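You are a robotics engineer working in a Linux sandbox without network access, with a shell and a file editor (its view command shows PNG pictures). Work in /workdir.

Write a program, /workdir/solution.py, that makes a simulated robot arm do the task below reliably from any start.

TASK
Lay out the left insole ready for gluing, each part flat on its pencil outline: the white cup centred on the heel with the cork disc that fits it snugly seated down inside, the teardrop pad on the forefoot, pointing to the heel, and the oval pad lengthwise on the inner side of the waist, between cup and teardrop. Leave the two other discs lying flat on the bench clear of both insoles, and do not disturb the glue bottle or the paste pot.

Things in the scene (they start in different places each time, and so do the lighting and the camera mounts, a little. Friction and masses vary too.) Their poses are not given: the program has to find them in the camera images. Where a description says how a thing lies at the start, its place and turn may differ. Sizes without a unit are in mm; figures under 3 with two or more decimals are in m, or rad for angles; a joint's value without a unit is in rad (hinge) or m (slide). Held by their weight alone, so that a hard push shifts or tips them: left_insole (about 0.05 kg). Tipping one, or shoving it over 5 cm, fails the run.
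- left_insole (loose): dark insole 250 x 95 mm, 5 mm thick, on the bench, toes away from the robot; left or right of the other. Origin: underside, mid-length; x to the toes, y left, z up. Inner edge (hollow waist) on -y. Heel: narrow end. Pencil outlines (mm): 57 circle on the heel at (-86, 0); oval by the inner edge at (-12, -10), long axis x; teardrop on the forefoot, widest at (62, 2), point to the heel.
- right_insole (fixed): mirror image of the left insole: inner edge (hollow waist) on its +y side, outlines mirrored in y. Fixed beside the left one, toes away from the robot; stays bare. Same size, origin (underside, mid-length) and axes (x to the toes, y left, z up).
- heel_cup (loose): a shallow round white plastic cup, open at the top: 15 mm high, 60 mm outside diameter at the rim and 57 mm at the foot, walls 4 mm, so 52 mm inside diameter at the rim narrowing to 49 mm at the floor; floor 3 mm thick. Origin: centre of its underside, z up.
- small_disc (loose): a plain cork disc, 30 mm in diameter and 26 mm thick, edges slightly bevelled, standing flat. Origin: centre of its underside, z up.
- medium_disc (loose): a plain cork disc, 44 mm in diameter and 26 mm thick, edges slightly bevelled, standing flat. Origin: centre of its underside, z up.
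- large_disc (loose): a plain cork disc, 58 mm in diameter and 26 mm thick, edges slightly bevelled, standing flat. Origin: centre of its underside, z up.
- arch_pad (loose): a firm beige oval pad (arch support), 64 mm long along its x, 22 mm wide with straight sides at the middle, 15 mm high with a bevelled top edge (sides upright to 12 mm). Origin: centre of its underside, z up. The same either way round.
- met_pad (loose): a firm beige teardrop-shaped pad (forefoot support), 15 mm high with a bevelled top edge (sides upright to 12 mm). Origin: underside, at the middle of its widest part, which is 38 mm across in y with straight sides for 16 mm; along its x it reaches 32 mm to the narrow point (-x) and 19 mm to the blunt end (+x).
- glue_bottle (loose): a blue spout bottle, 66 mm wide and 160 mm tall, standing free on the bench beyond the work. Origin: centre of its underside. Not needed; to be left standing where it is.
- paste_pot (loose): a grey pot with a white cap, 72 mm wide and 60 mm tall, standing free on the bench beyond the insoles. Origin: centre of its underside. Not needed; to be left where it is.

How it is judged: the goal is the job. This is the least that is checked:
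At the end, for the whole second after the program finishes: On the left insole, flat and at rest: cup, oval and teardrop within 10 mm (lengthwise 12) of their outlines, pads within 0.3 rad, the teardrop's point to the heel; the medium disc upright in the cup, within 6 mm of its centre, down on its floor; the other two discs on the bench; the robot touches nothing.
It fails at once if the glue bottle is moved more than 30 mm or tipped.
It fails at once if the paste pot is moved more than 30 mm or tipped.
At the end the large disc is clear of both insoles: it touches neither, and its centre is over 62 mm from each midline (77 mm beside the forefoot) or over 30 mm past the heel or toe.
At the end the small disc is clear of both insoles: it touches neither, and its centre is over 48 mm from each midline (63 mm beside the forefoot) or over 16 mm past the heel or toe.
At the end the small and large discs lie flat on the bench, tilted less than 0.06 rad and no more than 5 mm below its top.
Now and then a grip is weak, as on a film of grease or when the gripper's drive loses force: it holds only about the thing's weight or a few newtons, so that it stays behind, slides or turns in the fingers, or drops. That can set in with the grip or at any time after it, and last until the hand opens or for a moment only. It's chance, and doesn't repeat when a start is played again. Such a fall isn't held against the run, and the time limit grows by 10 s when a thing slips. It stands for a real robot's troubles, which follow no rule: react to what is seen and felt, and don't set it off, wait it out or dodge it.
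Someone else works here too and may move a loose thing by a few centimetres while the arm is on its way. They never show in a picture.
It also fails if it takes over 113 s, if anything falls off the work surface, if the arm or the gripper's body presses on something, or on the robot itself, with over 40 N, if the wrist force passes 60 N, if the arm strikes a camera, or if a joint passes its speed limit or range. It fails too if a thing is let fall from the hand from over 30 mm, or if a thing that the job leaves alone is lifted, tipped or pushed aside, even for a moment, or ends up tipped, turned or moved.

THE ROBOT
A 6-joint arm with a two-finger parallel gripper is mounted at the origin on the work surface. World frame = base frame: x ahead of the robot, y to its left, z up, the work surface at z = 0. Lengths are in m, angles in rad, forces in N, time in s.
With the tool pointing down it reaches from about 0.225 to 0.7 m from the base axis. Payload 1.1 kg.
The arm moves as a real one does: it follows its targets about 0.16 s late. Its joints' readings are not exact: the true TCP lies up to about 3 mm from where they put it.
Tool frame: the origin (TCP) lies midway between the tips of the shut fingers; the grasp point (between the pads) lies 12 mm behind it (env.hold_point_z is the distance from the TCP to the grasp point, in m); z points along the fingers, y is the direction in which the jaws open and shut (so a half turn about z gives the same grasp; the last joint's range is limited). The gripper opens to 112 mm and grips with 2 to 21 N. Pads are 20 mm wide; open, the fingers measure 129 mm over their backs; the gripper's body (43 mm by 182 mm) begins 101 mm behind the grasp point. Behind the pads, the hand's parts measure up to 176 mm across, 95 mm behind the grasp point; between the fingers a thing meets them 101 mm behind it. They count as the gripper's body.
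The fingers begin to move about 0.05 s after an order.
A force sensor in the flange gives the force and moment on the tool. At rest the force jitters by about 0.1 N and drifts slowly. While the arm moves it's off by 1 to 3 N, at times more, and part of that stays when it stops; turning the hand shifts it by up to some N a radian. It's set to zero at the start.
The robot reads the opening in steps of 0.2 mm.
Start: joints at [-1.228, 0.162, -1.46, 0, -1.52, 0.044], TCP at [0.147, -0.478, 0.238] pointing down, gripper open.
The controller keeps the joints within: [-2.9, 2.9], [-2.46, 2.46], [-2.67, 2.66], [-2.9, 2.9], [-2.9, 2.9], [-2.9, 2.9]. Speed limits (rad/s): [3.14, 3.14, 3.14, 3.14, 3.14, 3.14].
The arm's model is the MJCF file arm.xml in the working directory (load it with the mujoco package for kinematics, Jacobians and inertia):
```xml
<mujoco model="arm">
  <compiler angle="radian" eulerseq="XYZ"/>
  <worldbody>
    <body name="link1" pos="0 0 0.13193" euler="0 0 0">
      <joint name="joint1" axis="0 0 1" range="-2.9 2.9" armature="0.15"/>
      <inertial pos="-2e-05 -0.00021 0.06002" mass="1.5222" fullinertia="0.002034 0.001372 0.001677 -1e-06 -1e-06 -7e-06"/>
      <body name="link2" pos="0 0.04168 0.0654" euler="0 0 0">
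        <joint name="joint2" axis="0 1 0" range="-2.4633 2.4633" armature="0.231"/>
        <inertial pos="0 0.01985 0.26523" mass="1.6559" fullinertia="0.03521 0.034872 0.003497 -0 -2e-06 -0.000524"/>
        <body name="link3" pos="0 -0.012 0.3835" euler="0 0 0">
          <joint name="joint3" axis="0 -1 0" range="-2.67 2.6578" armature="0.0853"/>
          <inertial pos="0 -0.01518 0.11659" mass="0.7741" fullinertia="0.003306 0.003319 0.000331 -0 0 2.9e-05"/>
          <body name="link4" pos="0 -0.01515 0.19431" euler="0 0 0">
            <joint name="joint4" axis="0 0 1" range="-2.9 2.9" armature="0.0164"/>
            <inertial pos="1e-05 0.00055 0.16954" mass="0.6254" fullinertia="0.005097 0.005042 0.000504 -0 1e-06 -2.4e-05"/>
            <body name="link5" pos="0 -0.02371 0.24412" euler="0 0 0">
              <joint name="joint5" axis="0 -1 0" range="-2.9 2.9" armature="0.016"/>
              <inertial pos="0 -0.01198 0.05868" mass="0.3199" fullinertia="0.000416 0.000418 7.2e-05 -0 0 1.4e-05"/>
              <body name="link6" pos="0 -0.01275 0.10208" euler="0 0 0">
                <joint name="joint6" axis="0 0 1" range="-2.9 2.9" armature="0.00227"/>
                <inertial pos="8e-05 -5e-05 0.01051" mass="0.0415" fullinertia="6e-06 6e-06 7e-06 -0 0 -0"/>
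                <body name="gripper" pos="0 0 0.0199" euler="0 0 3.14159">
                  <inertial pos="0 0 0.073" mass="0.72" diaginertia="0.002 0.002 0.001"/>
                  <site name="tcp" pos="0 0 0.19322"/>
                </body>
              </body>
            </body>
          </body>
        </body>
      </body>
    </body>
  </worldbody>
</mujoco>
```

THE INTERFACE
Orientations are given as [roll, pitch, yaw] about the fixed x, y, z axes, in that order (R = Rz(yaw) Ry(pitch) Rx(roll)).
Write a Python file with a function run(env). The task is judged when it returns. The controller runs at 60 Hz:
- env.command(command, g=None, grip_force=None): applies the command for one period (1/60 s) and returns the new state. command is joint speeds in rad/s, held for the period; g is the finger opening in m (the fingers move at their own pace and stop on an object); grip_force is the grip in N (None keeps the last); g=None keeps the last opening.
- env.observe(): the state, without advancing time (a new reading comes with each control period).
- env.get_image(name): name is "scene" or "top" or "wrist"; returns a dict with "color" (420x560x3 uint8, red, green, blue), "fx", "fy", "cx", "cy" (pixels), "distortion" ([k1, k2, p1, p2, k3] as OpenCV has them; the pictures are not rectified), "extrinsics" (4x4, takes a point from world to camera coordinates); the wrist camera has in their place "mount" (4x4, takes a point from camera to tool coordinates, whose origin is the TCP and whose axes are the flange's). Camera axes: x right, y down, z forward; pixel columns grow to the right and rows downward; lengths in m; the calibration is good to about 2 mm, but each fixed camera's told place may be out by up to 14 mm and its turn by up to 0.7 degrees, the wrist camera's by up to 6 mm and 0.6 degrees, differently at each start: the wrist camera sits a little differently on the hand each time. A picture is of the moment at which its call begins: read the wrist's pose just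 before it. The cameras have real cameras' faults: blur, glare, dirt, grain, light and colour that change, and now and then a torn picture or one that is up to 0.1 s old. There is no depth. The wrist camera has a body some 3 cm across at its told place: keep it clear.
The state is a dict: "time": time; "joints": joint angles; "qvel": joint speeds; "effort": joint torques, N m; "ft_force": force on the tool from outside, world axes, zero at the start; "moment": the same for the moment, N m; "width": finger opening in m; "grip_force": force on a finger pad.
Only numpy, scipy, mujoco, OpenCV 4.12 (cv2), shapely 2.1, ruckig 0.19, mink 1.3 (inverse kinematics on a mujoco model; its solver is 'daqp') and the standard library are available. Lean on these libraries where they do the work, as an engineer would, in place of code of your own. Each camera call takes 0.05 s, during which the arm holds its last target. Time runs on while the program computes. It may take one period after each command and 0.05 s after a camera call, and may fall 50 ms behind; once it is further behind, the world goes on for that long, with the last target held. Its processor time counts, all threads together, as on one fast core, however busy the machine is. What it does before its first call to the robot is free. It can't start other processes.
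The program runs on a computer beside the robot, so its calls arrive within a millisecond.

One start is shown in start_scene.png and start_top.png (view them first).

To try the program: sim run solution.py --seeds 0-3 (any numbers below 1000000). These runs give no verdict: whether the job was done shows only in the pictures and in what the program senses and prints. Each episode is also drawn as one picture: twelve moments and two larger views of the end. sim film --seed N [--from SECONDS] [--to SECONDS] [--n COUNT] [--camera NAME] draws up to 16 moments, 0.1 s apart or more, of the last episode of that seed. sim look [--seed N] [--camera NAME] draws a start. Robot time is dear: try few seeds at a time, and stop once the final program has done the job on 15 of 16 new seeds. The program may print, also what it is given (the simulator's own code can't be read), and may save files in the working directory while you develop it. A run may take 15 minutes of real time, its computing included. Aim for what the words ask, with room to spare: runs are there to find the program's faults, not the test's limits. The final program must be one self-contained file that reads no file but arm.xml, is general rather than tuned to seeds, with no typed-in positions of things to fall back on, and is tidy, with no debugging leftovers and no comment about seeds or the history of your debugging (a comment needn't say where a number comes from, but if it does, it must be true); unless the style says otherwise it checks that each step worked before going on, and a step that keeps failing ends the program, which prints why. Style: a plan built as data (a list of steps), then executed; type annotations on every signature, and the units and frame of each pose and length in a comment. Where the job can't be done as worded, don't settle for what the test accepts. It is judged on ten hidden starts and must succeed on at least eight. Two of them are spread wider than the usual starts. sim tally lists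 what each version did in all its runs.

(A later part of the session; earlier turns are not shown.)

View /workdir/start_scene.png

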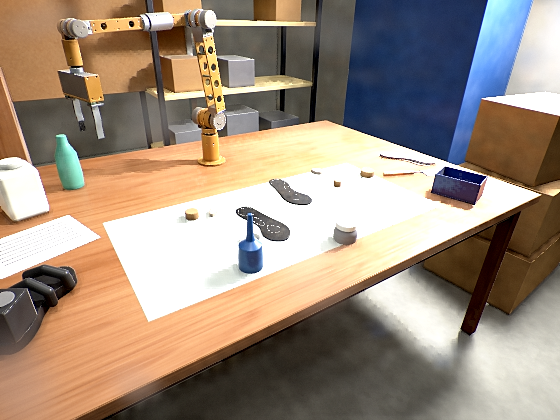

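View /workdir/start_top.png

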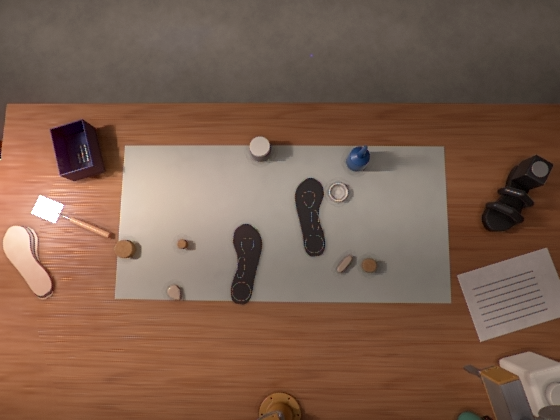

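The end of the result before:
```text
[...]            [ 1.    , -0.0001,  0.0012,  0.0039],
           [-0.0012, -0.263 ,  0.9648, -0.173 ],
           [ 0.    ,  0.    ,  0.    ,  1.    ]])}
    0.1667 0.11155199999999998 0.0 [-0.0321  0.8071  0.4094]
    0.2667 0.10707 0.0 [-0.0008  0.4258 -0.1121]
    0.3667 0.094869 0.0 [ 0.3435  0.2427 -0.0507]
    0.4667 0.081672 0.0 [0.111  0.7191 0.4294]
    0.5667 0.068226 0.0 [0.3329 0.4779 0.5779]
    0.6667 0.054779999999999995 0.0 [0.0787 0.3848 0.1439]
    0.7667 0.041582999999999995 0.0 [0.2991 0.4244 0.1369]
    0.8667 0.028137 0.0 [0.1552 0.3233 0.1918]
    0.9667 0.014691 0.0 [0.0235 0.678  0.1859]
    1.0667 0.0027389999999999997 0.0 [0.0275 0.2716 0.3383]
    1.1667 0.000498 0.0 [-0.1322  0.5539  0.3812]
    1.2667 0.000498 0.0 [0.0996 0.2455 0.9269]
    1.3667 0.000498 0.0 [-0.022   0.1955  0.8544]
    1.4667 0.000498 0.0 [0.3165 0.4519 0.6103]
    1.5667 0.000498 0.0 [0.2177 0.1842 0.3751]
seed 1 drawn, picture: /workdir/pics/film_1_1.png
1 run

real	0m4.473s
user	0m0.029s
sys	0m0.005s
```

```bash
cd /workdir; mkdir -p data; cat > arm_part.py <<'E'
from __future__ import annotations
from typing import Any, Callable
import cv2, mink, mujoco, numpy as np, ruckig
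Array = np.ndarray
DT = 1 / 60

def wrap(a, period=2*np.pi):
    return (a + period / 2) % period - period / 2

class Arm:
    def __init__(self, env):
        self.env = env
        self.model = mujoco.MjModel.from_xml_path("arm.xml")
        self.ik = mink.Configuration(self.model)
        self.fk = mink.Configuration(self.model)
        self.task = mink.FrameTask("tcp", "site", position_cost=1.0, orientation_cost=0.3)
        self.state = env.observe()
        self.target = np.array(self.state["joints"])
        self.ik.update(self.target)
        self.opening=None; self.force=None
    def tool(self, q=None):
        self.fk.update(np.array(self.state["joints"]) if q is None else q)
        return self.fk.get_transform_frame_to_world("tcp", "site").as_matrix()
    def tick(self, v):
        self.state = self.env.command(v, g=self.opening, grip_force=self.force)
        self.target = self.target + v * DT
    def wait(self, t):
        for _ in range(round(t / DT)): self.tick(np.zeros(6))
    def track(self, p, yaw):
        c, s = np.cos(yaw), np.sin(yaw)
        T = np.array([[c, s, 0, p[0]], [s, -c, 0, p[1]], [0, 0, -1, p[2]], [0, 0, 0, 1.]])
        self.task.set_target(mink.SE3.from_matrix(T))
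        self.ik.update(self.target)
        for _ in range(2):
            self.ik.integrate_inplace(mink.solve_ik(self.ik, [self.task], DT, "daqp", damping=1e-6), DT)
        v = (self.ik.q - self.target) / DT
        self.tick(v / max(1, np.abs(v).max() / 2.5))
    def move(self, p, yaw, log=None):
        T = self.tool(self.target)
        def cyl(p, yaw):
            b = np.arctan2(p[1], p[0]); return [np.hypot(p[0], p[1]), b, p[2], wrap(yaw - b)]
        inp = ruckig.InputParameter(4)
        inp.current_position = cyl(T[:3, 3], np.arctan2(T[1, 0], T[0, 0])); inp.target_position = cyl(p, yaw)
        inp.max_velocity = [.4, 1.2, .35, 2.0]; inp.max_acceleration = [1.2, 2.5, 1.2, 6]; inp.max_jerk = [8, 16, 8, 40]
        inp.synchronization = ruckig.Synchronization.Phase
        tr = ruckig.Trajectory(4); ruckig.Ruckig(4).calculate(inp, tr)
        for t in np.arange(DT, tr.duration + DT, DT):
            r, b, z, w = tr.at_time(min(t, tr.duration))[0]
            self.track([r * np.cos(b), r * np.sin(b), z], b + w)
E
cat arm_part.py > collect.py; cat >> collect.py <<'E'
import pickle,time
np.set_printoptions(precision=4,suppress=True)
def run(env):
    a=Arm(env); out=[]
    def snap(n):
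        a.state=env.observe(); T=a.tool(); d=env.get_image(n); d['T']=T; d['name']=n; d['q']=a.state['joints']; d['width']=a.state['width']; out.append(d)
    for i in range(3): snap('top')
    snap('scene')
    for p,yaw in [((.42,-.33,.30),0),((.42,0,.3),0),((.42,.33,.3),0),((.42,.3,.12),0),((.45,.05,.17),0),((.45,.05,.17),1.57),((.45,.05,.17),-1.57),((.42,-.3,.12),0)]:
        a.move(p,yaw)
        t0=a.state['time']
        e=[]
        for k in range(5):
            a.wait(.1); e.append((a.tool()[:3,3]-p)*1000)
        print(round(t0,2),np.round(e,1).tolist(),a.state['ft_force'])
        snap('wrist'); snap('wrist')
    pickle.dump(out,open('data/c_%d.pkl'%(abs(out[0]['extrinsics'][0,3])*1e7),'wb'))
E
time sim run collect.py --seeds 5-8; ls -tr data
```

```text
seed 5: ran (16.95 s)
  peaks (forces smoothed over 0.04 s; joint_speed as a share of its limit): {'wrist_N': 1.95, 'joint_speed': 0.64}
  printed:
    1.37 [[-0.7, -0.1, 4.1], [-0.2, -0.1, 4.4], [-0.3, -0.2, 4.5], [-0.5, -0.1, 4.5], [-0.8, 0.2, 4.6]] [-2.0289 -3.1813  0.216 ]
    3.18 [[1.8, -1.6, 5.0], [1.1, -0.9, 4.6], [0.8, -0.9, 4.4], [0.7, -0.9, 4.3], [0.6, -0.9, 4.3]] [-1.9542 -3.5235 -0.0585]
    5.0 [[0.9, -1.0, 4.3], [0.8, -0.2, 4.6], [0.7, -0.4, 4.7], [0.1, -0.8, 4.7], [-0.3, -1.2, 4.7]] [-1.5221 -3.533  -0.1609]
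    6.57 [[3.9, 0.2, 7.8], [3.6, 0.5, 6.3], [3.3, 0.5, 5.7], [3.0, 0.5, 5.3], [2.8, 0.6, 5.0]] [-2.077  -3.1844  0.0932]
    8.25 [[2.3, 0.5, 3.2], [2.0, -0.5, 3.7], [1.9, -0.5, 4.0], [1.9, -0.4, 4.2], [1.9, -0.4, 4.3]] [-1.2623 -2.9962  0.0826]
    10.13 [[1.9, -0.4, 4.4], [1.9, -0.4, 4.4], [1.9, -0.4, 4.4], [1.9, -0.4, 4.4], [1.9, -0.4, 4.4]] [ 1.3988 -6.0516  0.0094]
    12.8 [[1.9, -0.4, 4.4], [1.9, -0.4, 4.4], [1.9, -0.4, 4.4], [1.9, -0.4, 4.4], [1.9, -0.4, 4.4]] [ 1.3205  0.0415 -0.0714]
    15.05 [[1.3, -0.5, 4.4], [0.2, -0.8, 4.5], [0.4, -1.0, 4.5], [0.8, -1.3, 4.6], [1.1, -1.5, 4.5]] [-1.8118 -2.956  -0.0131]
seed 6: ran (16.95 s)
  peaks (forces smoothed over 0.04 s; joint_speed as a share of its limit): {'wrist_N': 1.95, 'joint_speed': 0.64}
  printed:
    1.37 [[-0.7, -0.1, 4.0], [-0.2, -0.1, 4.4], [-0.2, -0.2, 4.5], [-0.5, -0.0, 4.5], [-0.8, 0.2, 4.6]] [-5.8497 -1.5879 -0.0573]
    3.18 [[1.9, -1.6, 5.0], [1.1, -0.9, 4.6], [0.8, -0.9, 4.4], [0.7, -0.9, 4.3], [0.7, -1.0, 4.3]] [-5.3142 -1.7259  0.1898]
    5.0 [[0.9, -1.0, 4.2], [0.8, -0.2, 4.6], [0.7, -0.3, 4.8], [0.1, -0.8, 4.8], [-0.3, -1.2, 4.7]] [-5.2624 -1.3909  0.5964]
    6.57 [[3.9, 0.3, 7.8], [3.6, 0.5, 6.3], [3.4, 0.5, 5.7], [3.1, 0.5, 5.3], [2.8, 0.6, 5.0]] [-5.4822 -1.1344  0.7708]
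    8.25 [[2.3, 0.5, 3.2], [2.0, -0.4, 3.7], [1.9, -0.5, 4.0], [1.9, -0.4, 4.1], [1.9, -0.4, 4.3]] [-5.4816 -0.9382  0.4689]
    10.13 [[1.9, -0.4, 4.4], [1.9, -0.4, 4.4], [1.9, -0.4, 4.4], [1.9, -0.4, 4.4], [1.9, -0.4, 4.4]] [-4.9728 -7.6329  0.0944]
    12.8 [[1.9, -0.4, 4.4], [1.9, -0.4, 4.4], [1.9, -0.4, 4.4], [1.9, -0.4, 4.4], [1.9, -0.4, 4.4]] [ 1.1965 -0.4466 -0.2368]
    15.05 [[1.3, -0.5, 4.4], [0.2, -0.8, 4.5], [0.5, -1.0, 4.5], [0.8, -1.3, 4.6], [1.2, -1.5, 4.5]] [-5.2393 -1.3666 -0.1475]
seed 7: ran (16.95 s)
  peaks (forces smoothed over 0.04 s; joint_speed as a share of its limit): {'wrist_N': 1.95, 'joint_speed': 0.64}
  printed:
    1.37 [[-0.7, -0.1, 4.1], [-0.2, -0.1, 4.4], [-0.3, -0.2, 4.5], [-0.5, -0.0, 4.5], [-0.9, 0.2, 4.6]] [-3.4864  1.3199 -0.0996]
    3.18 [[1.8, -1.6, 5.0], [1.1, -0.8, 4.6], [0.8, -0.9, 4.4], [0.7, -0.9, 4.3], [0.6, -0.9, 4.3]] [-3.0447  1.1523  0.1533]
    5.0 [[0.8, -1.0, 4.3], [0.8, -0.2, 4.6], [0.6, -0.3, 4.7], [0.1, -0.8, 4.7], [-0.3, -1.2, 4.7]] [-3.1294  1.394   0.0576]
    6.57 [[3.9, 0.2, 7.8], [3.6, 0.5, 6.3], [3.3, 0.5, 5.7], [3.0, 0.5, 5.3], [2.7, 0.6, 5.0]] [-3.0947  1.0722  0.5412]
    8.25 [[2.3, 0.5, 3.2], [2.0, -0.5, 3.7], [1.9, -0.5, 4.0], [1.9, -0.4, 4.2], [1.9, -0.4, 4.3]] [-2.9199  1.3327  0.1487]
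    10.13 [[1.9, -0.4, 4.4], [1.9, -0.4, 4.4], [1.9, -0.4, 4.4], [1.9, -0.4, 4.4], [1.9, -0.4, 4.4]] [-5.2695 -1.9294  0.0334]
    12.8 [[1.9, -0.4, 4.4], [1.9, -0.4, 4.4], [1.9, -0.4, 4.4], [1.9, -0.4, 4.4], [1.9, -0.4, 4.4]] [ 0.2159 -0.2947  0.3409]
    15.05 [[1.3, -0.5, 4.4], [0.2, -0.8, 4.5], [0.5, -1.0, 4.6], [0.8, -1.3, 4.6], [1.2, -1.5, 4.5]] [-2.931   1.1184  0.5528]
seed 8: ran (16.95 s)
  peaks (forces smoothed over 0.04 s; joint_speed as a share of its limit): {'wrist_N': 1.95, 'joint_speed': 0.64}; upsets: ['heel_cup was moved 16 mm at 14.3 s']
  printed:
    1.37 [[-0.7, -0.1, 4.1], [-0.2, -0.1, 4.4], [-0.3, -0.2, 4.5], [-0.5, -0.0, 4.6], [-0.9, 0.2, 4.6]] [6.8939 0.7643 0.3746]
    3.18 [[1.8, -1.6, 5.0], [1.1, -0.9, 4.6], [0.8, -0.9, 4.4], [0.7, -1.0, 4.4], [0.6, -1.0, 4.4]] [7.2482 0.5052 0.2449]
    5.0 [[0.9, -1.0, 4.3], [0.8, -0.2, 4.6], [0.7, -0.4, 4.8], [0.1, -0.8, 4.8], [-0.3, -1.2, 4.7]] [7.4946 0.3589 0.05  ]
    6.57 [[3.9, 0.2, 7.8], [3.6, 0.5, 6.3], [3.4, 0.5, 5.7], [3.1, 0.5, 5.3], [2.8, 0.6, 5.0]] [7.4417 0.5537 0.0736]
    8.25 [[2.3, 0.5, 3.2], [2.0, -0.5, 3.8], [1.9, -0.5, 4.0], [1.9, -0.5, 4.2], [1.9, -0.5, 4.3]] [7.2992 0.8399 0.0981]
    10.13 [[1.9, -0.4, 4.4], [1.9, -0.4, 4.4], [1.9, -0.4, 4.4], [1.9, -0.4, 4.4], [1.9, -0.4, 4.4]] [8.1039 9.0003 0.045 ]
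    12.8 [[1.9, -0.4, 4.4], [1.9, -0.4, 4.4], [1.9, -0.4, 4.4], [1.9, -0.4, 4.4], [1.9, -0.4, 4.4]] [-0.7283  1.792  -0.1174]
    15.05 [[1.3, -0.5, 4.4], [0.2, -0.8, 4.5], [0.4, -1.1, 4.6], [0.8, -1.3, 4.6], [1.2, -1.5, 4.6]] [7.227  1.1745 0.2413]
seed 5 drawn, picture: /workdir/pics/film_5_5.png
seed 6 drawn, picture: /workdir/pics/film_5_6.png
seed 7 drawn, picture: /workdir/pics/film_5_7.png
seed 8 drawn, picture: /workdir/pics/film_5_8.png
4 run
c_385605.pkl
c_93974.pkl
c_493563.pkl
c_210780.pkl

real	0m20.399s
user	0m0.024s
sys	0m0.017s
```

```bash
cd /workdir; i=5; for f in $(ls -tr data); do mv data/$f data/s$i.pkl; i=$((i+1)); done; python -c "
import cv2,numpy as np,pickle
for s in (5,6,8):
  D=pickle.load(open(f'data/s{s}.pkl','rb'))
  I=[D[0]['color']]+[d['color'] for d in D[4::2]]
  print(D[4]['mount'],D[4]['fx'])
  cv2.imwrite(f'm{s}.png',np.vstack([np.hstack(I[k:k+3]) for k in (0,3,6)])[...,::-1])"
```

View /workdir/m5.png

View /workdir/m6.png

View /workdir/m8.png

```text
[[ 2.41790399e-04 -9.64808835e-01 -2.62952187e-01  7.72304366e-02]
 [ 9.99999303e-01 -7.06131627e-05  1.17861136e-03  3.86686524e-03]
 [-1.15570253e-03 -2.62952289e-01  9.64808146e-01 -1.72966317e-01]
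 [ 0.00000000e+00  0.00000000e+00  0.00000000e+00  1.00000000e+00]] 381.815
[[ 2.41790399e-04 -9.64808835e-01 -2.62952187e-01  7.72225843e-02]
 [ 9.99999303e-01 -7.06131627e-05  1.17861136e-03  3.86188920e-03]
 [-1.15570253e-03 -2.62952289e-01  9.64808146e-01 -1.72968294e-01]
 [ 0.00000000e+00  0.00000000e+00  0.00000000e+00  1.00000000e+00]] 381.815
[[ 2.41790399e-04 -9.64808835e-01 -2.62952187e-01  7.72345823e-02]
 [ 9.99999303e-01 -7.06131627e-05  1.17861136e-03  3.86751794e-03]
 [-1.15570253e-03 -2.62952289e-01  9.64808146e-01 -1.72972978e-01]
 [ 0.00000000e+00  0.00000000e+00  0.00000000e+00  1.00000000e+00]] 381.815
```

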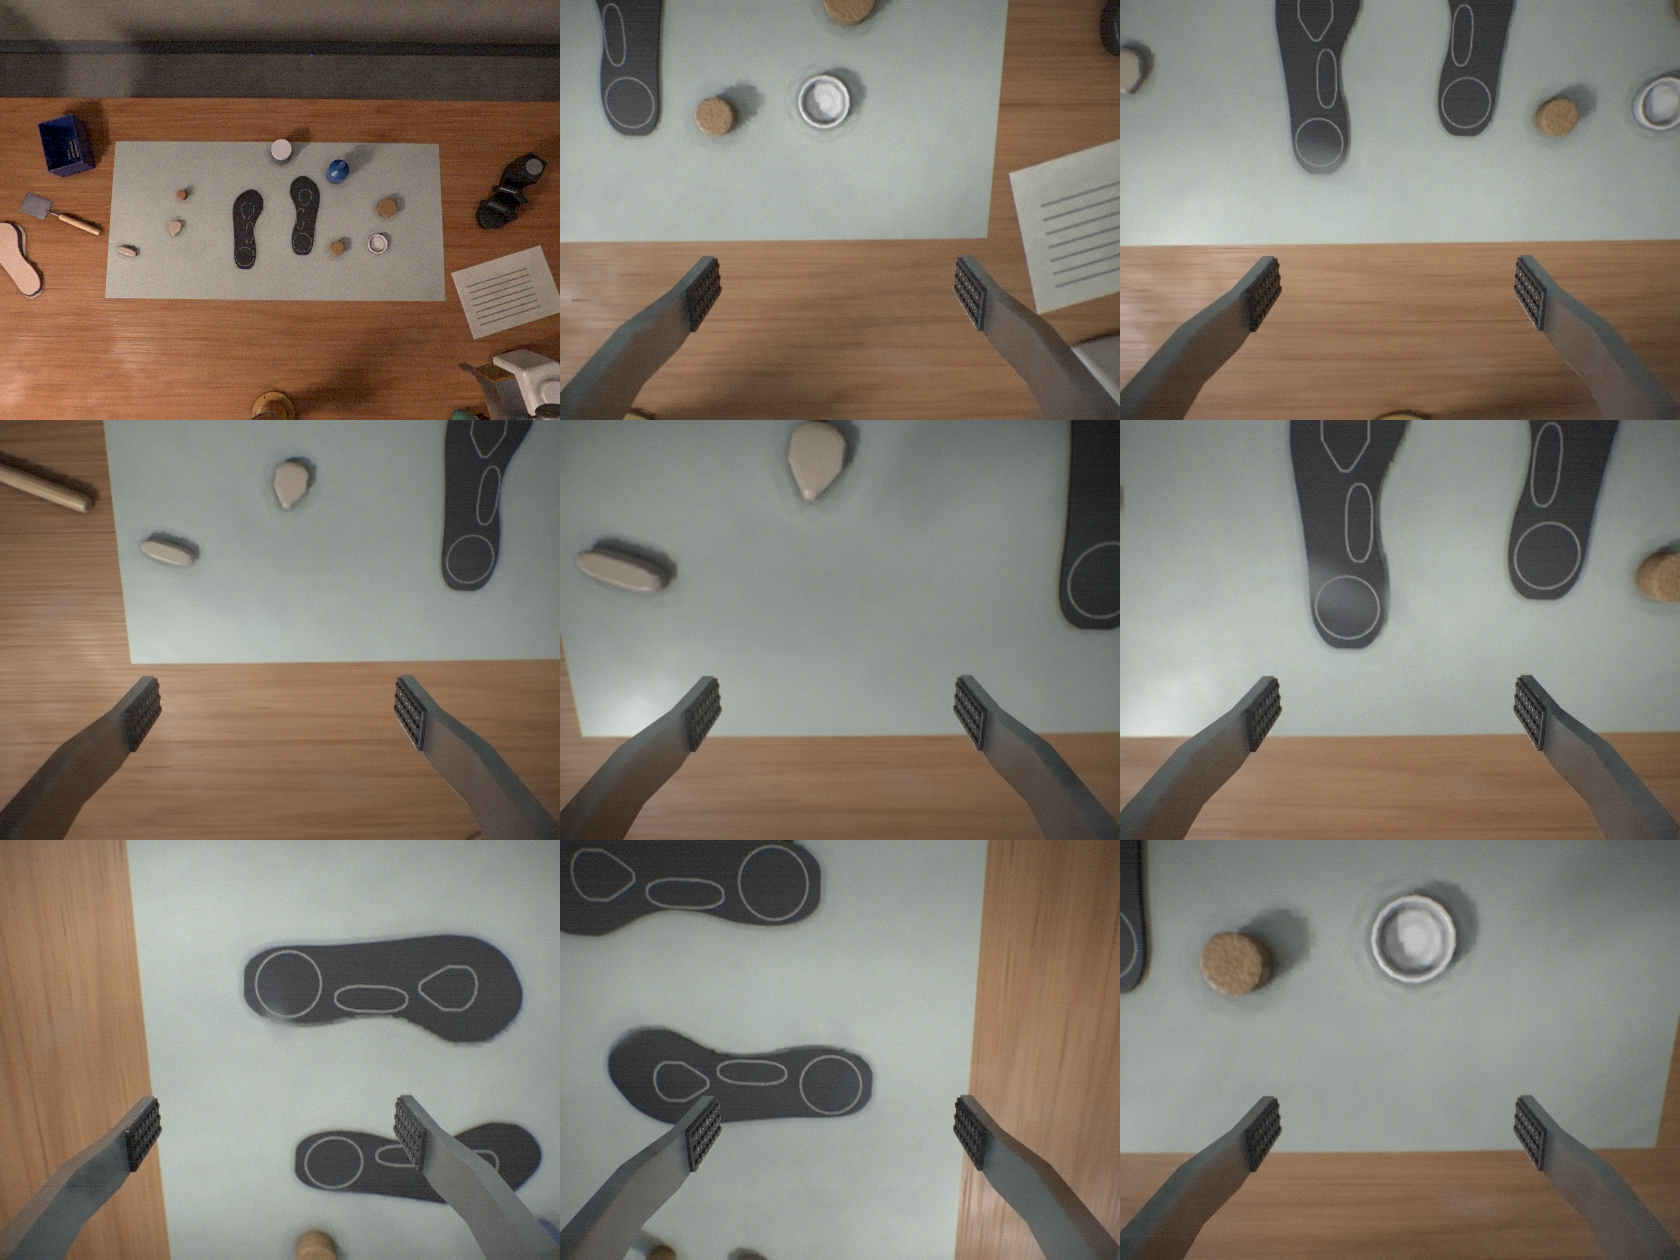

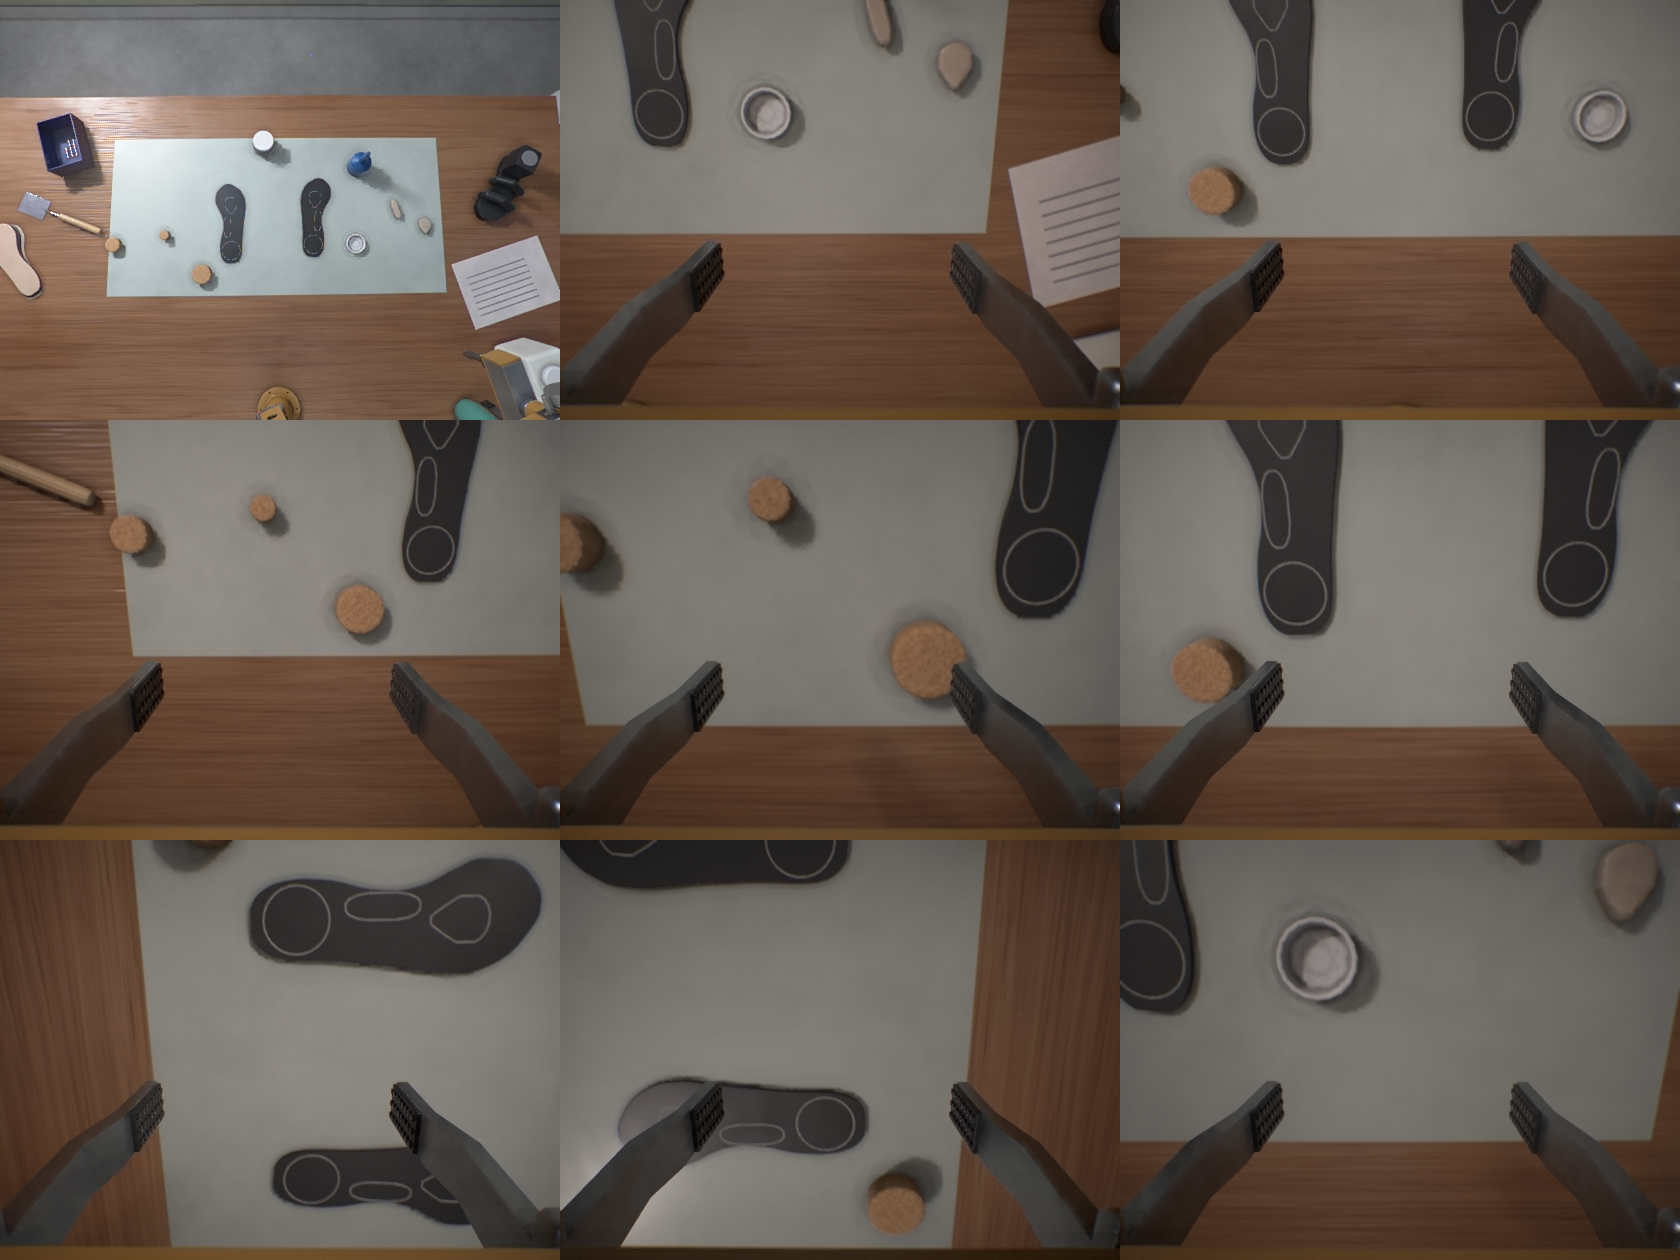

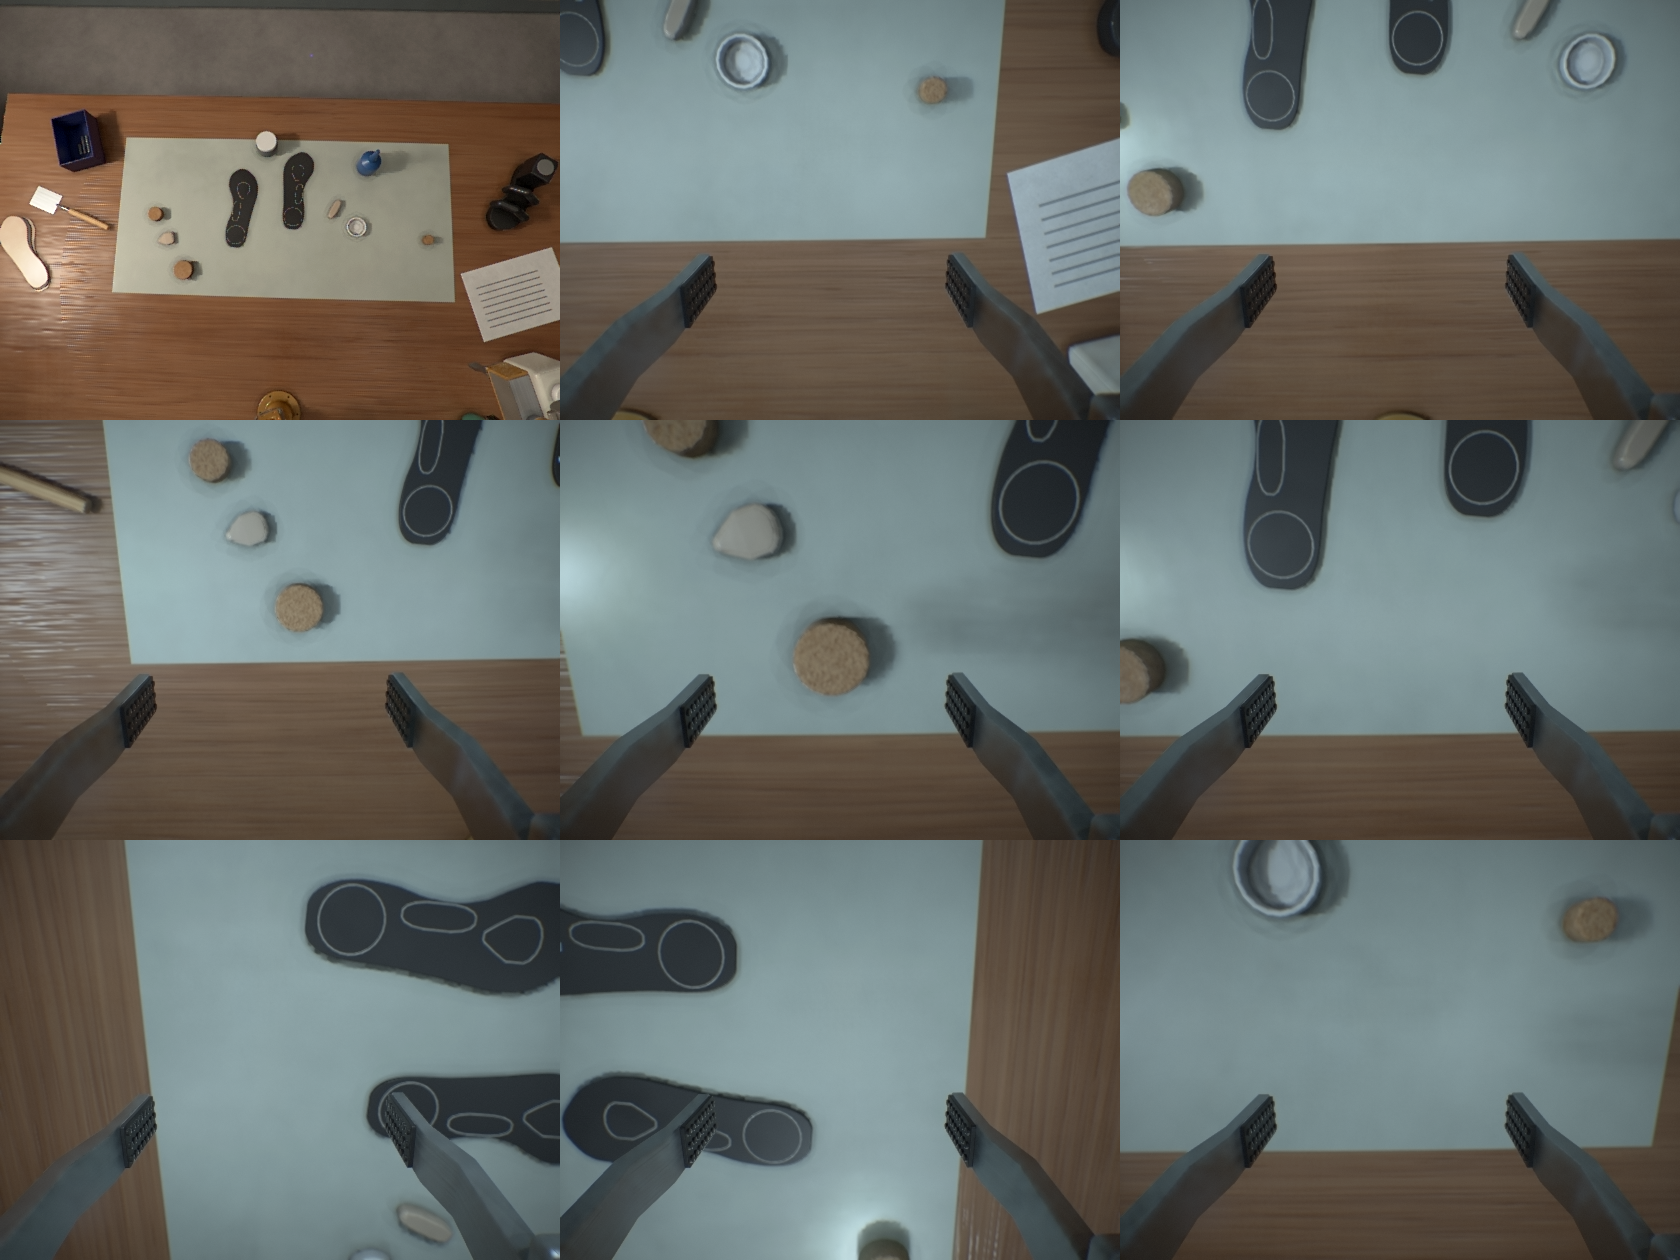

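```bash
cd /workdir; cat > dv.py <<'E'
import cv2,numpy as np,pickle
def ext(d): return d['extrinsics'] if 'extrinsics' in d else np.linalg.inv(d['T']@d['mount'])
def proj(d,P):
    E=ext(d); c=P@E[:3,:3].T+E[:3,3]; x=c[...,0]/c[...,2]; y=c[...,1]/c[...,2]; k1,k2,p1,p2,k3=d['distortion']; r=x*x+y*y; g=1+r*(k1+r*(k2+r*k3))
    return np.stack([d['fx']*(x*g+2*p1*x*y+p2*(r+2*x*x))+d['cx'],d['fy']*(y*g+p1*(r+2*y*y)+2*p2*x*y)+d['cy']],-1)
def rect(d,pose,z,hx,hy,res):
    u,v=np.meshgrid(np.arange(-hx,hx,res),-np.arange(-hy,hy,res)); c,s=np.cos(pose[2]),np.sin(pose[2])
    m=proj(d,np.stack([pose[0]+c*u-s*v,pose[1]+s*u+c*v,u*0+z],-1)).astype('f4')
    return cv2.remap(d['color'],m,None,cv2.INTER_CUBIC)
def back(d,uv,z):
    K=np.array([[d['fx'],0,d['cx']],[0,d['fy'],d['cy']],[0,0,1]]); n=cv2.undistortPoints(np.array([[uv]],float),K,d['distortion'])[0,0]
    T=np.linalg.inv(ext(d)); r=T[:3,:3]@[*n,1]; return (T[:3,3]+r*(z-T[2,3])/r[2])[:2]
def grid(I,res,hx,hy):
    J=I.copy()
    for k in range(-20,21):
        x=int(round((k*.01+hx)/res));y=int(round((k*.01+hy)/res)); col=(255,0,0) if k%5==0 else (255,255,0)
        cv2.line(J,(x,0),(x,9999),col,1);cv2.line(J,(0,y),(9999,y),col,1)
    return cv2.addWeighted(I,.7,J,.3,0)
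E
cat > t1.py <<'E'
from dv import *
D=pickle.load(open('data/s5.pkl','rb')); d=D[14]
a=back(d,(288,143),.005); b=back(d,(459,147),.005); print(np.linalg.norm(a-b))
yaw=np.arctan2(*(b-a)[::-1])-np.arctan2(2,148); o=a+.086*np.array([np.cos(yaw),np.sin(yaw)]); print(o,yaw)
I=grid(rect(d,[*o,yaw],.005,.14,.06,.0002),.0002,.14,.06)
d=D[10]
p=back(d,(257,31),.014);t=back(d,(250,78),.014); A=grid(rect(d,[*p,np.arctan2(*(p-t)[::-1])],.014,.045,.04,.0002),.0002,.045,.04)
p=back(d,(19,139),.014);t=back(d,(104,159),.014); B=grid(rect(d,[*(p+t)/2,np.arctan2(*(p-t)[::-1])],.014,.045,.04,.0002),.0002,.045,.04)
d=pickle.load(open('data/s8.pkl','rb'))[10]
p=back(d,(196,109),.014);t=back(d,(153,120),.014); C=grid(rect(d,[*p,np.arctan2(*(p-t)[::-1])],.014,.05,.04,.0002),.0002,.05,.04)
J=np.hstack([A,B,C]); w=min(I.shape[1],J.shape[1])
cv2.imwrite('m.png',np.vstack([I[:,:w],J[:,:w]])[...,::-1])
E
python t1.py
```

View /workdir/m.png

```bash
cd /workdir; mkdir -p tops; for s in $(seq 10 45); do f=$(sim look --seed $s --camera top | cut -d' ' -f2); cp $f tops/$s.png; done; python -c "
import cv2,numpy as np
I=[cv2.imread(f'tops/{i}.png')[110:350,80:480] for i in range(10,46)]
cv2.imwrite('m2.png',np.vstack([np.hstack(I[k:k+5]) for k in range(0,35,5)]))"
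```

View /workdir/m2.png

```text
0.1538096775283608
[0.54798243 0.09321114] -0.03397382824440922
```

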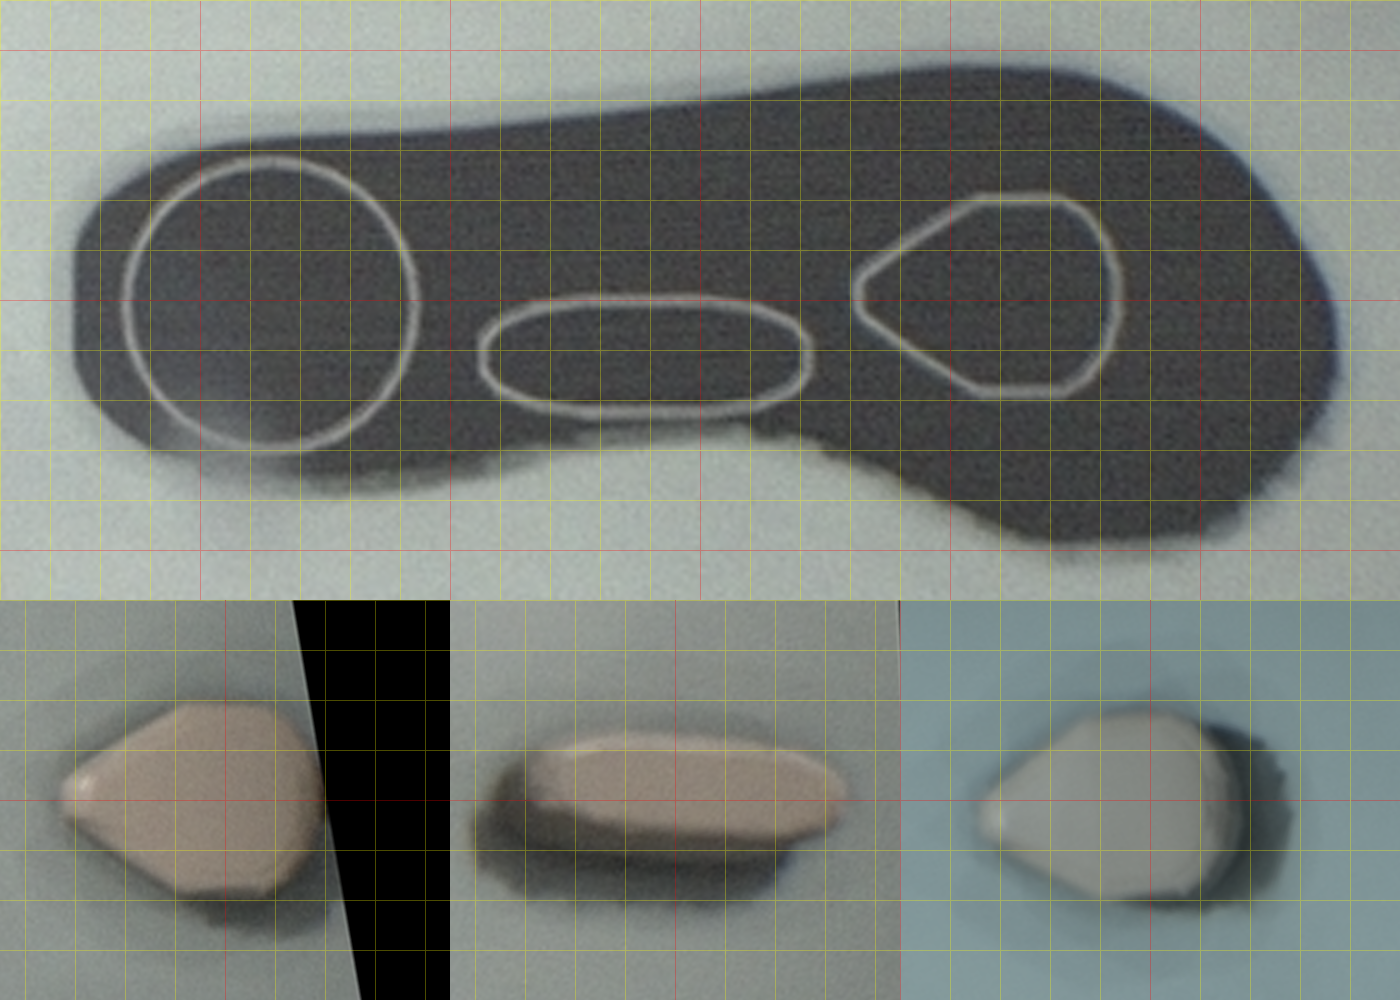

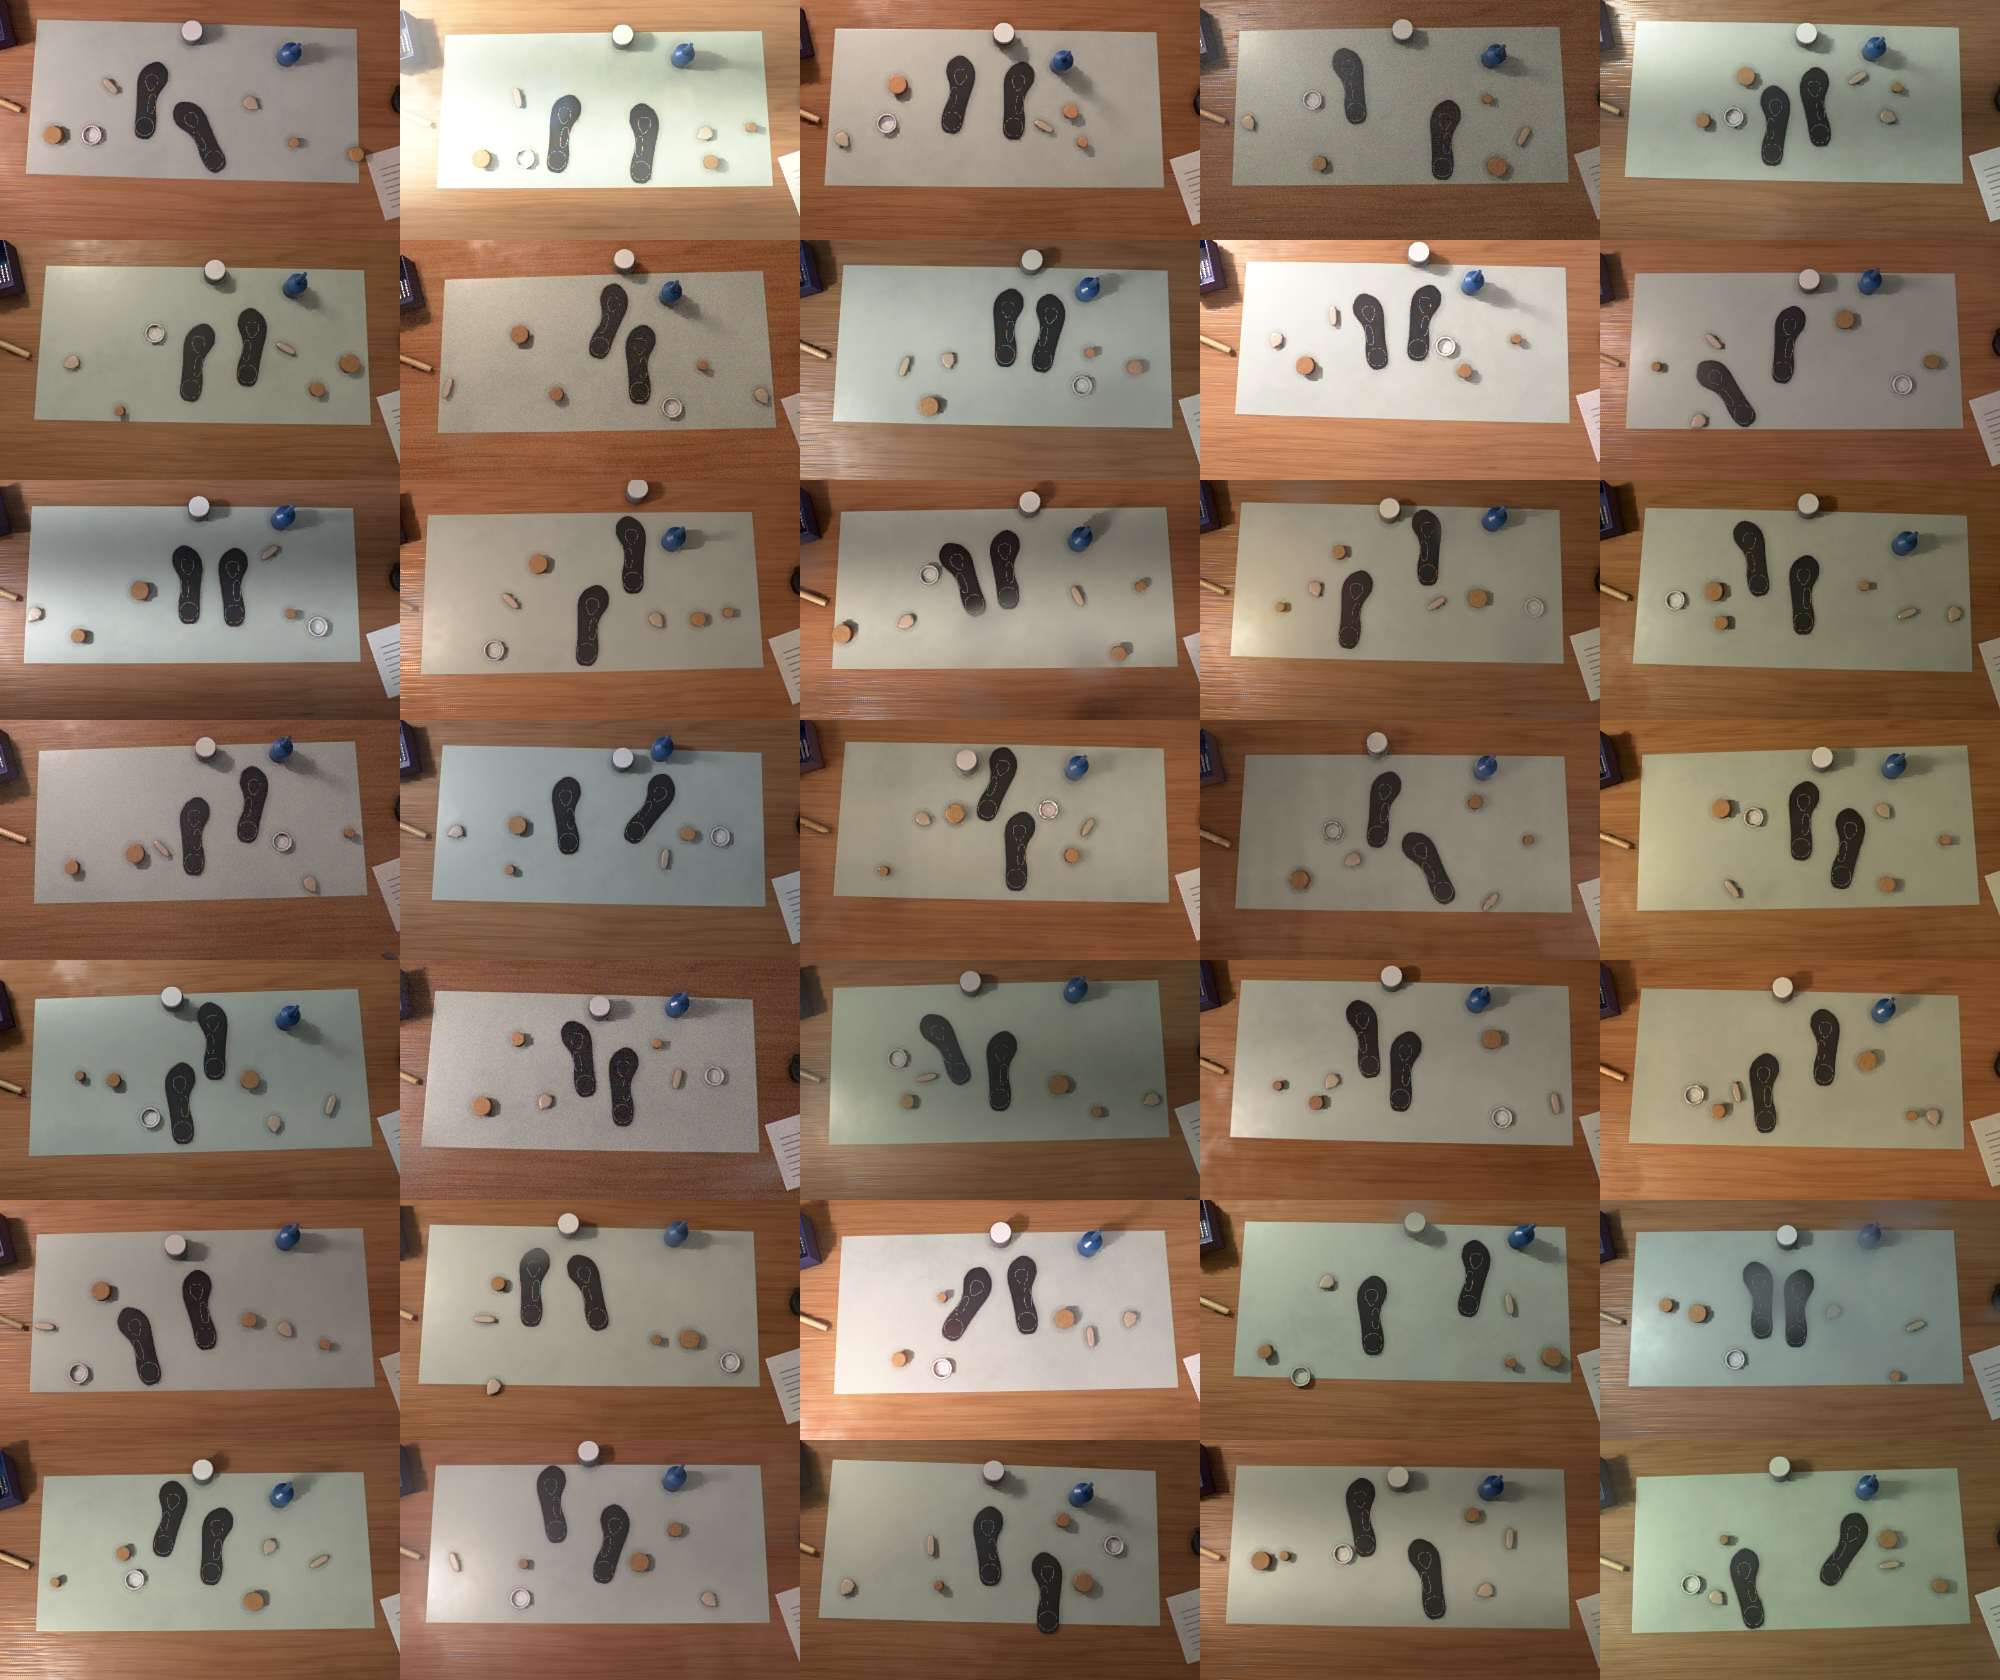

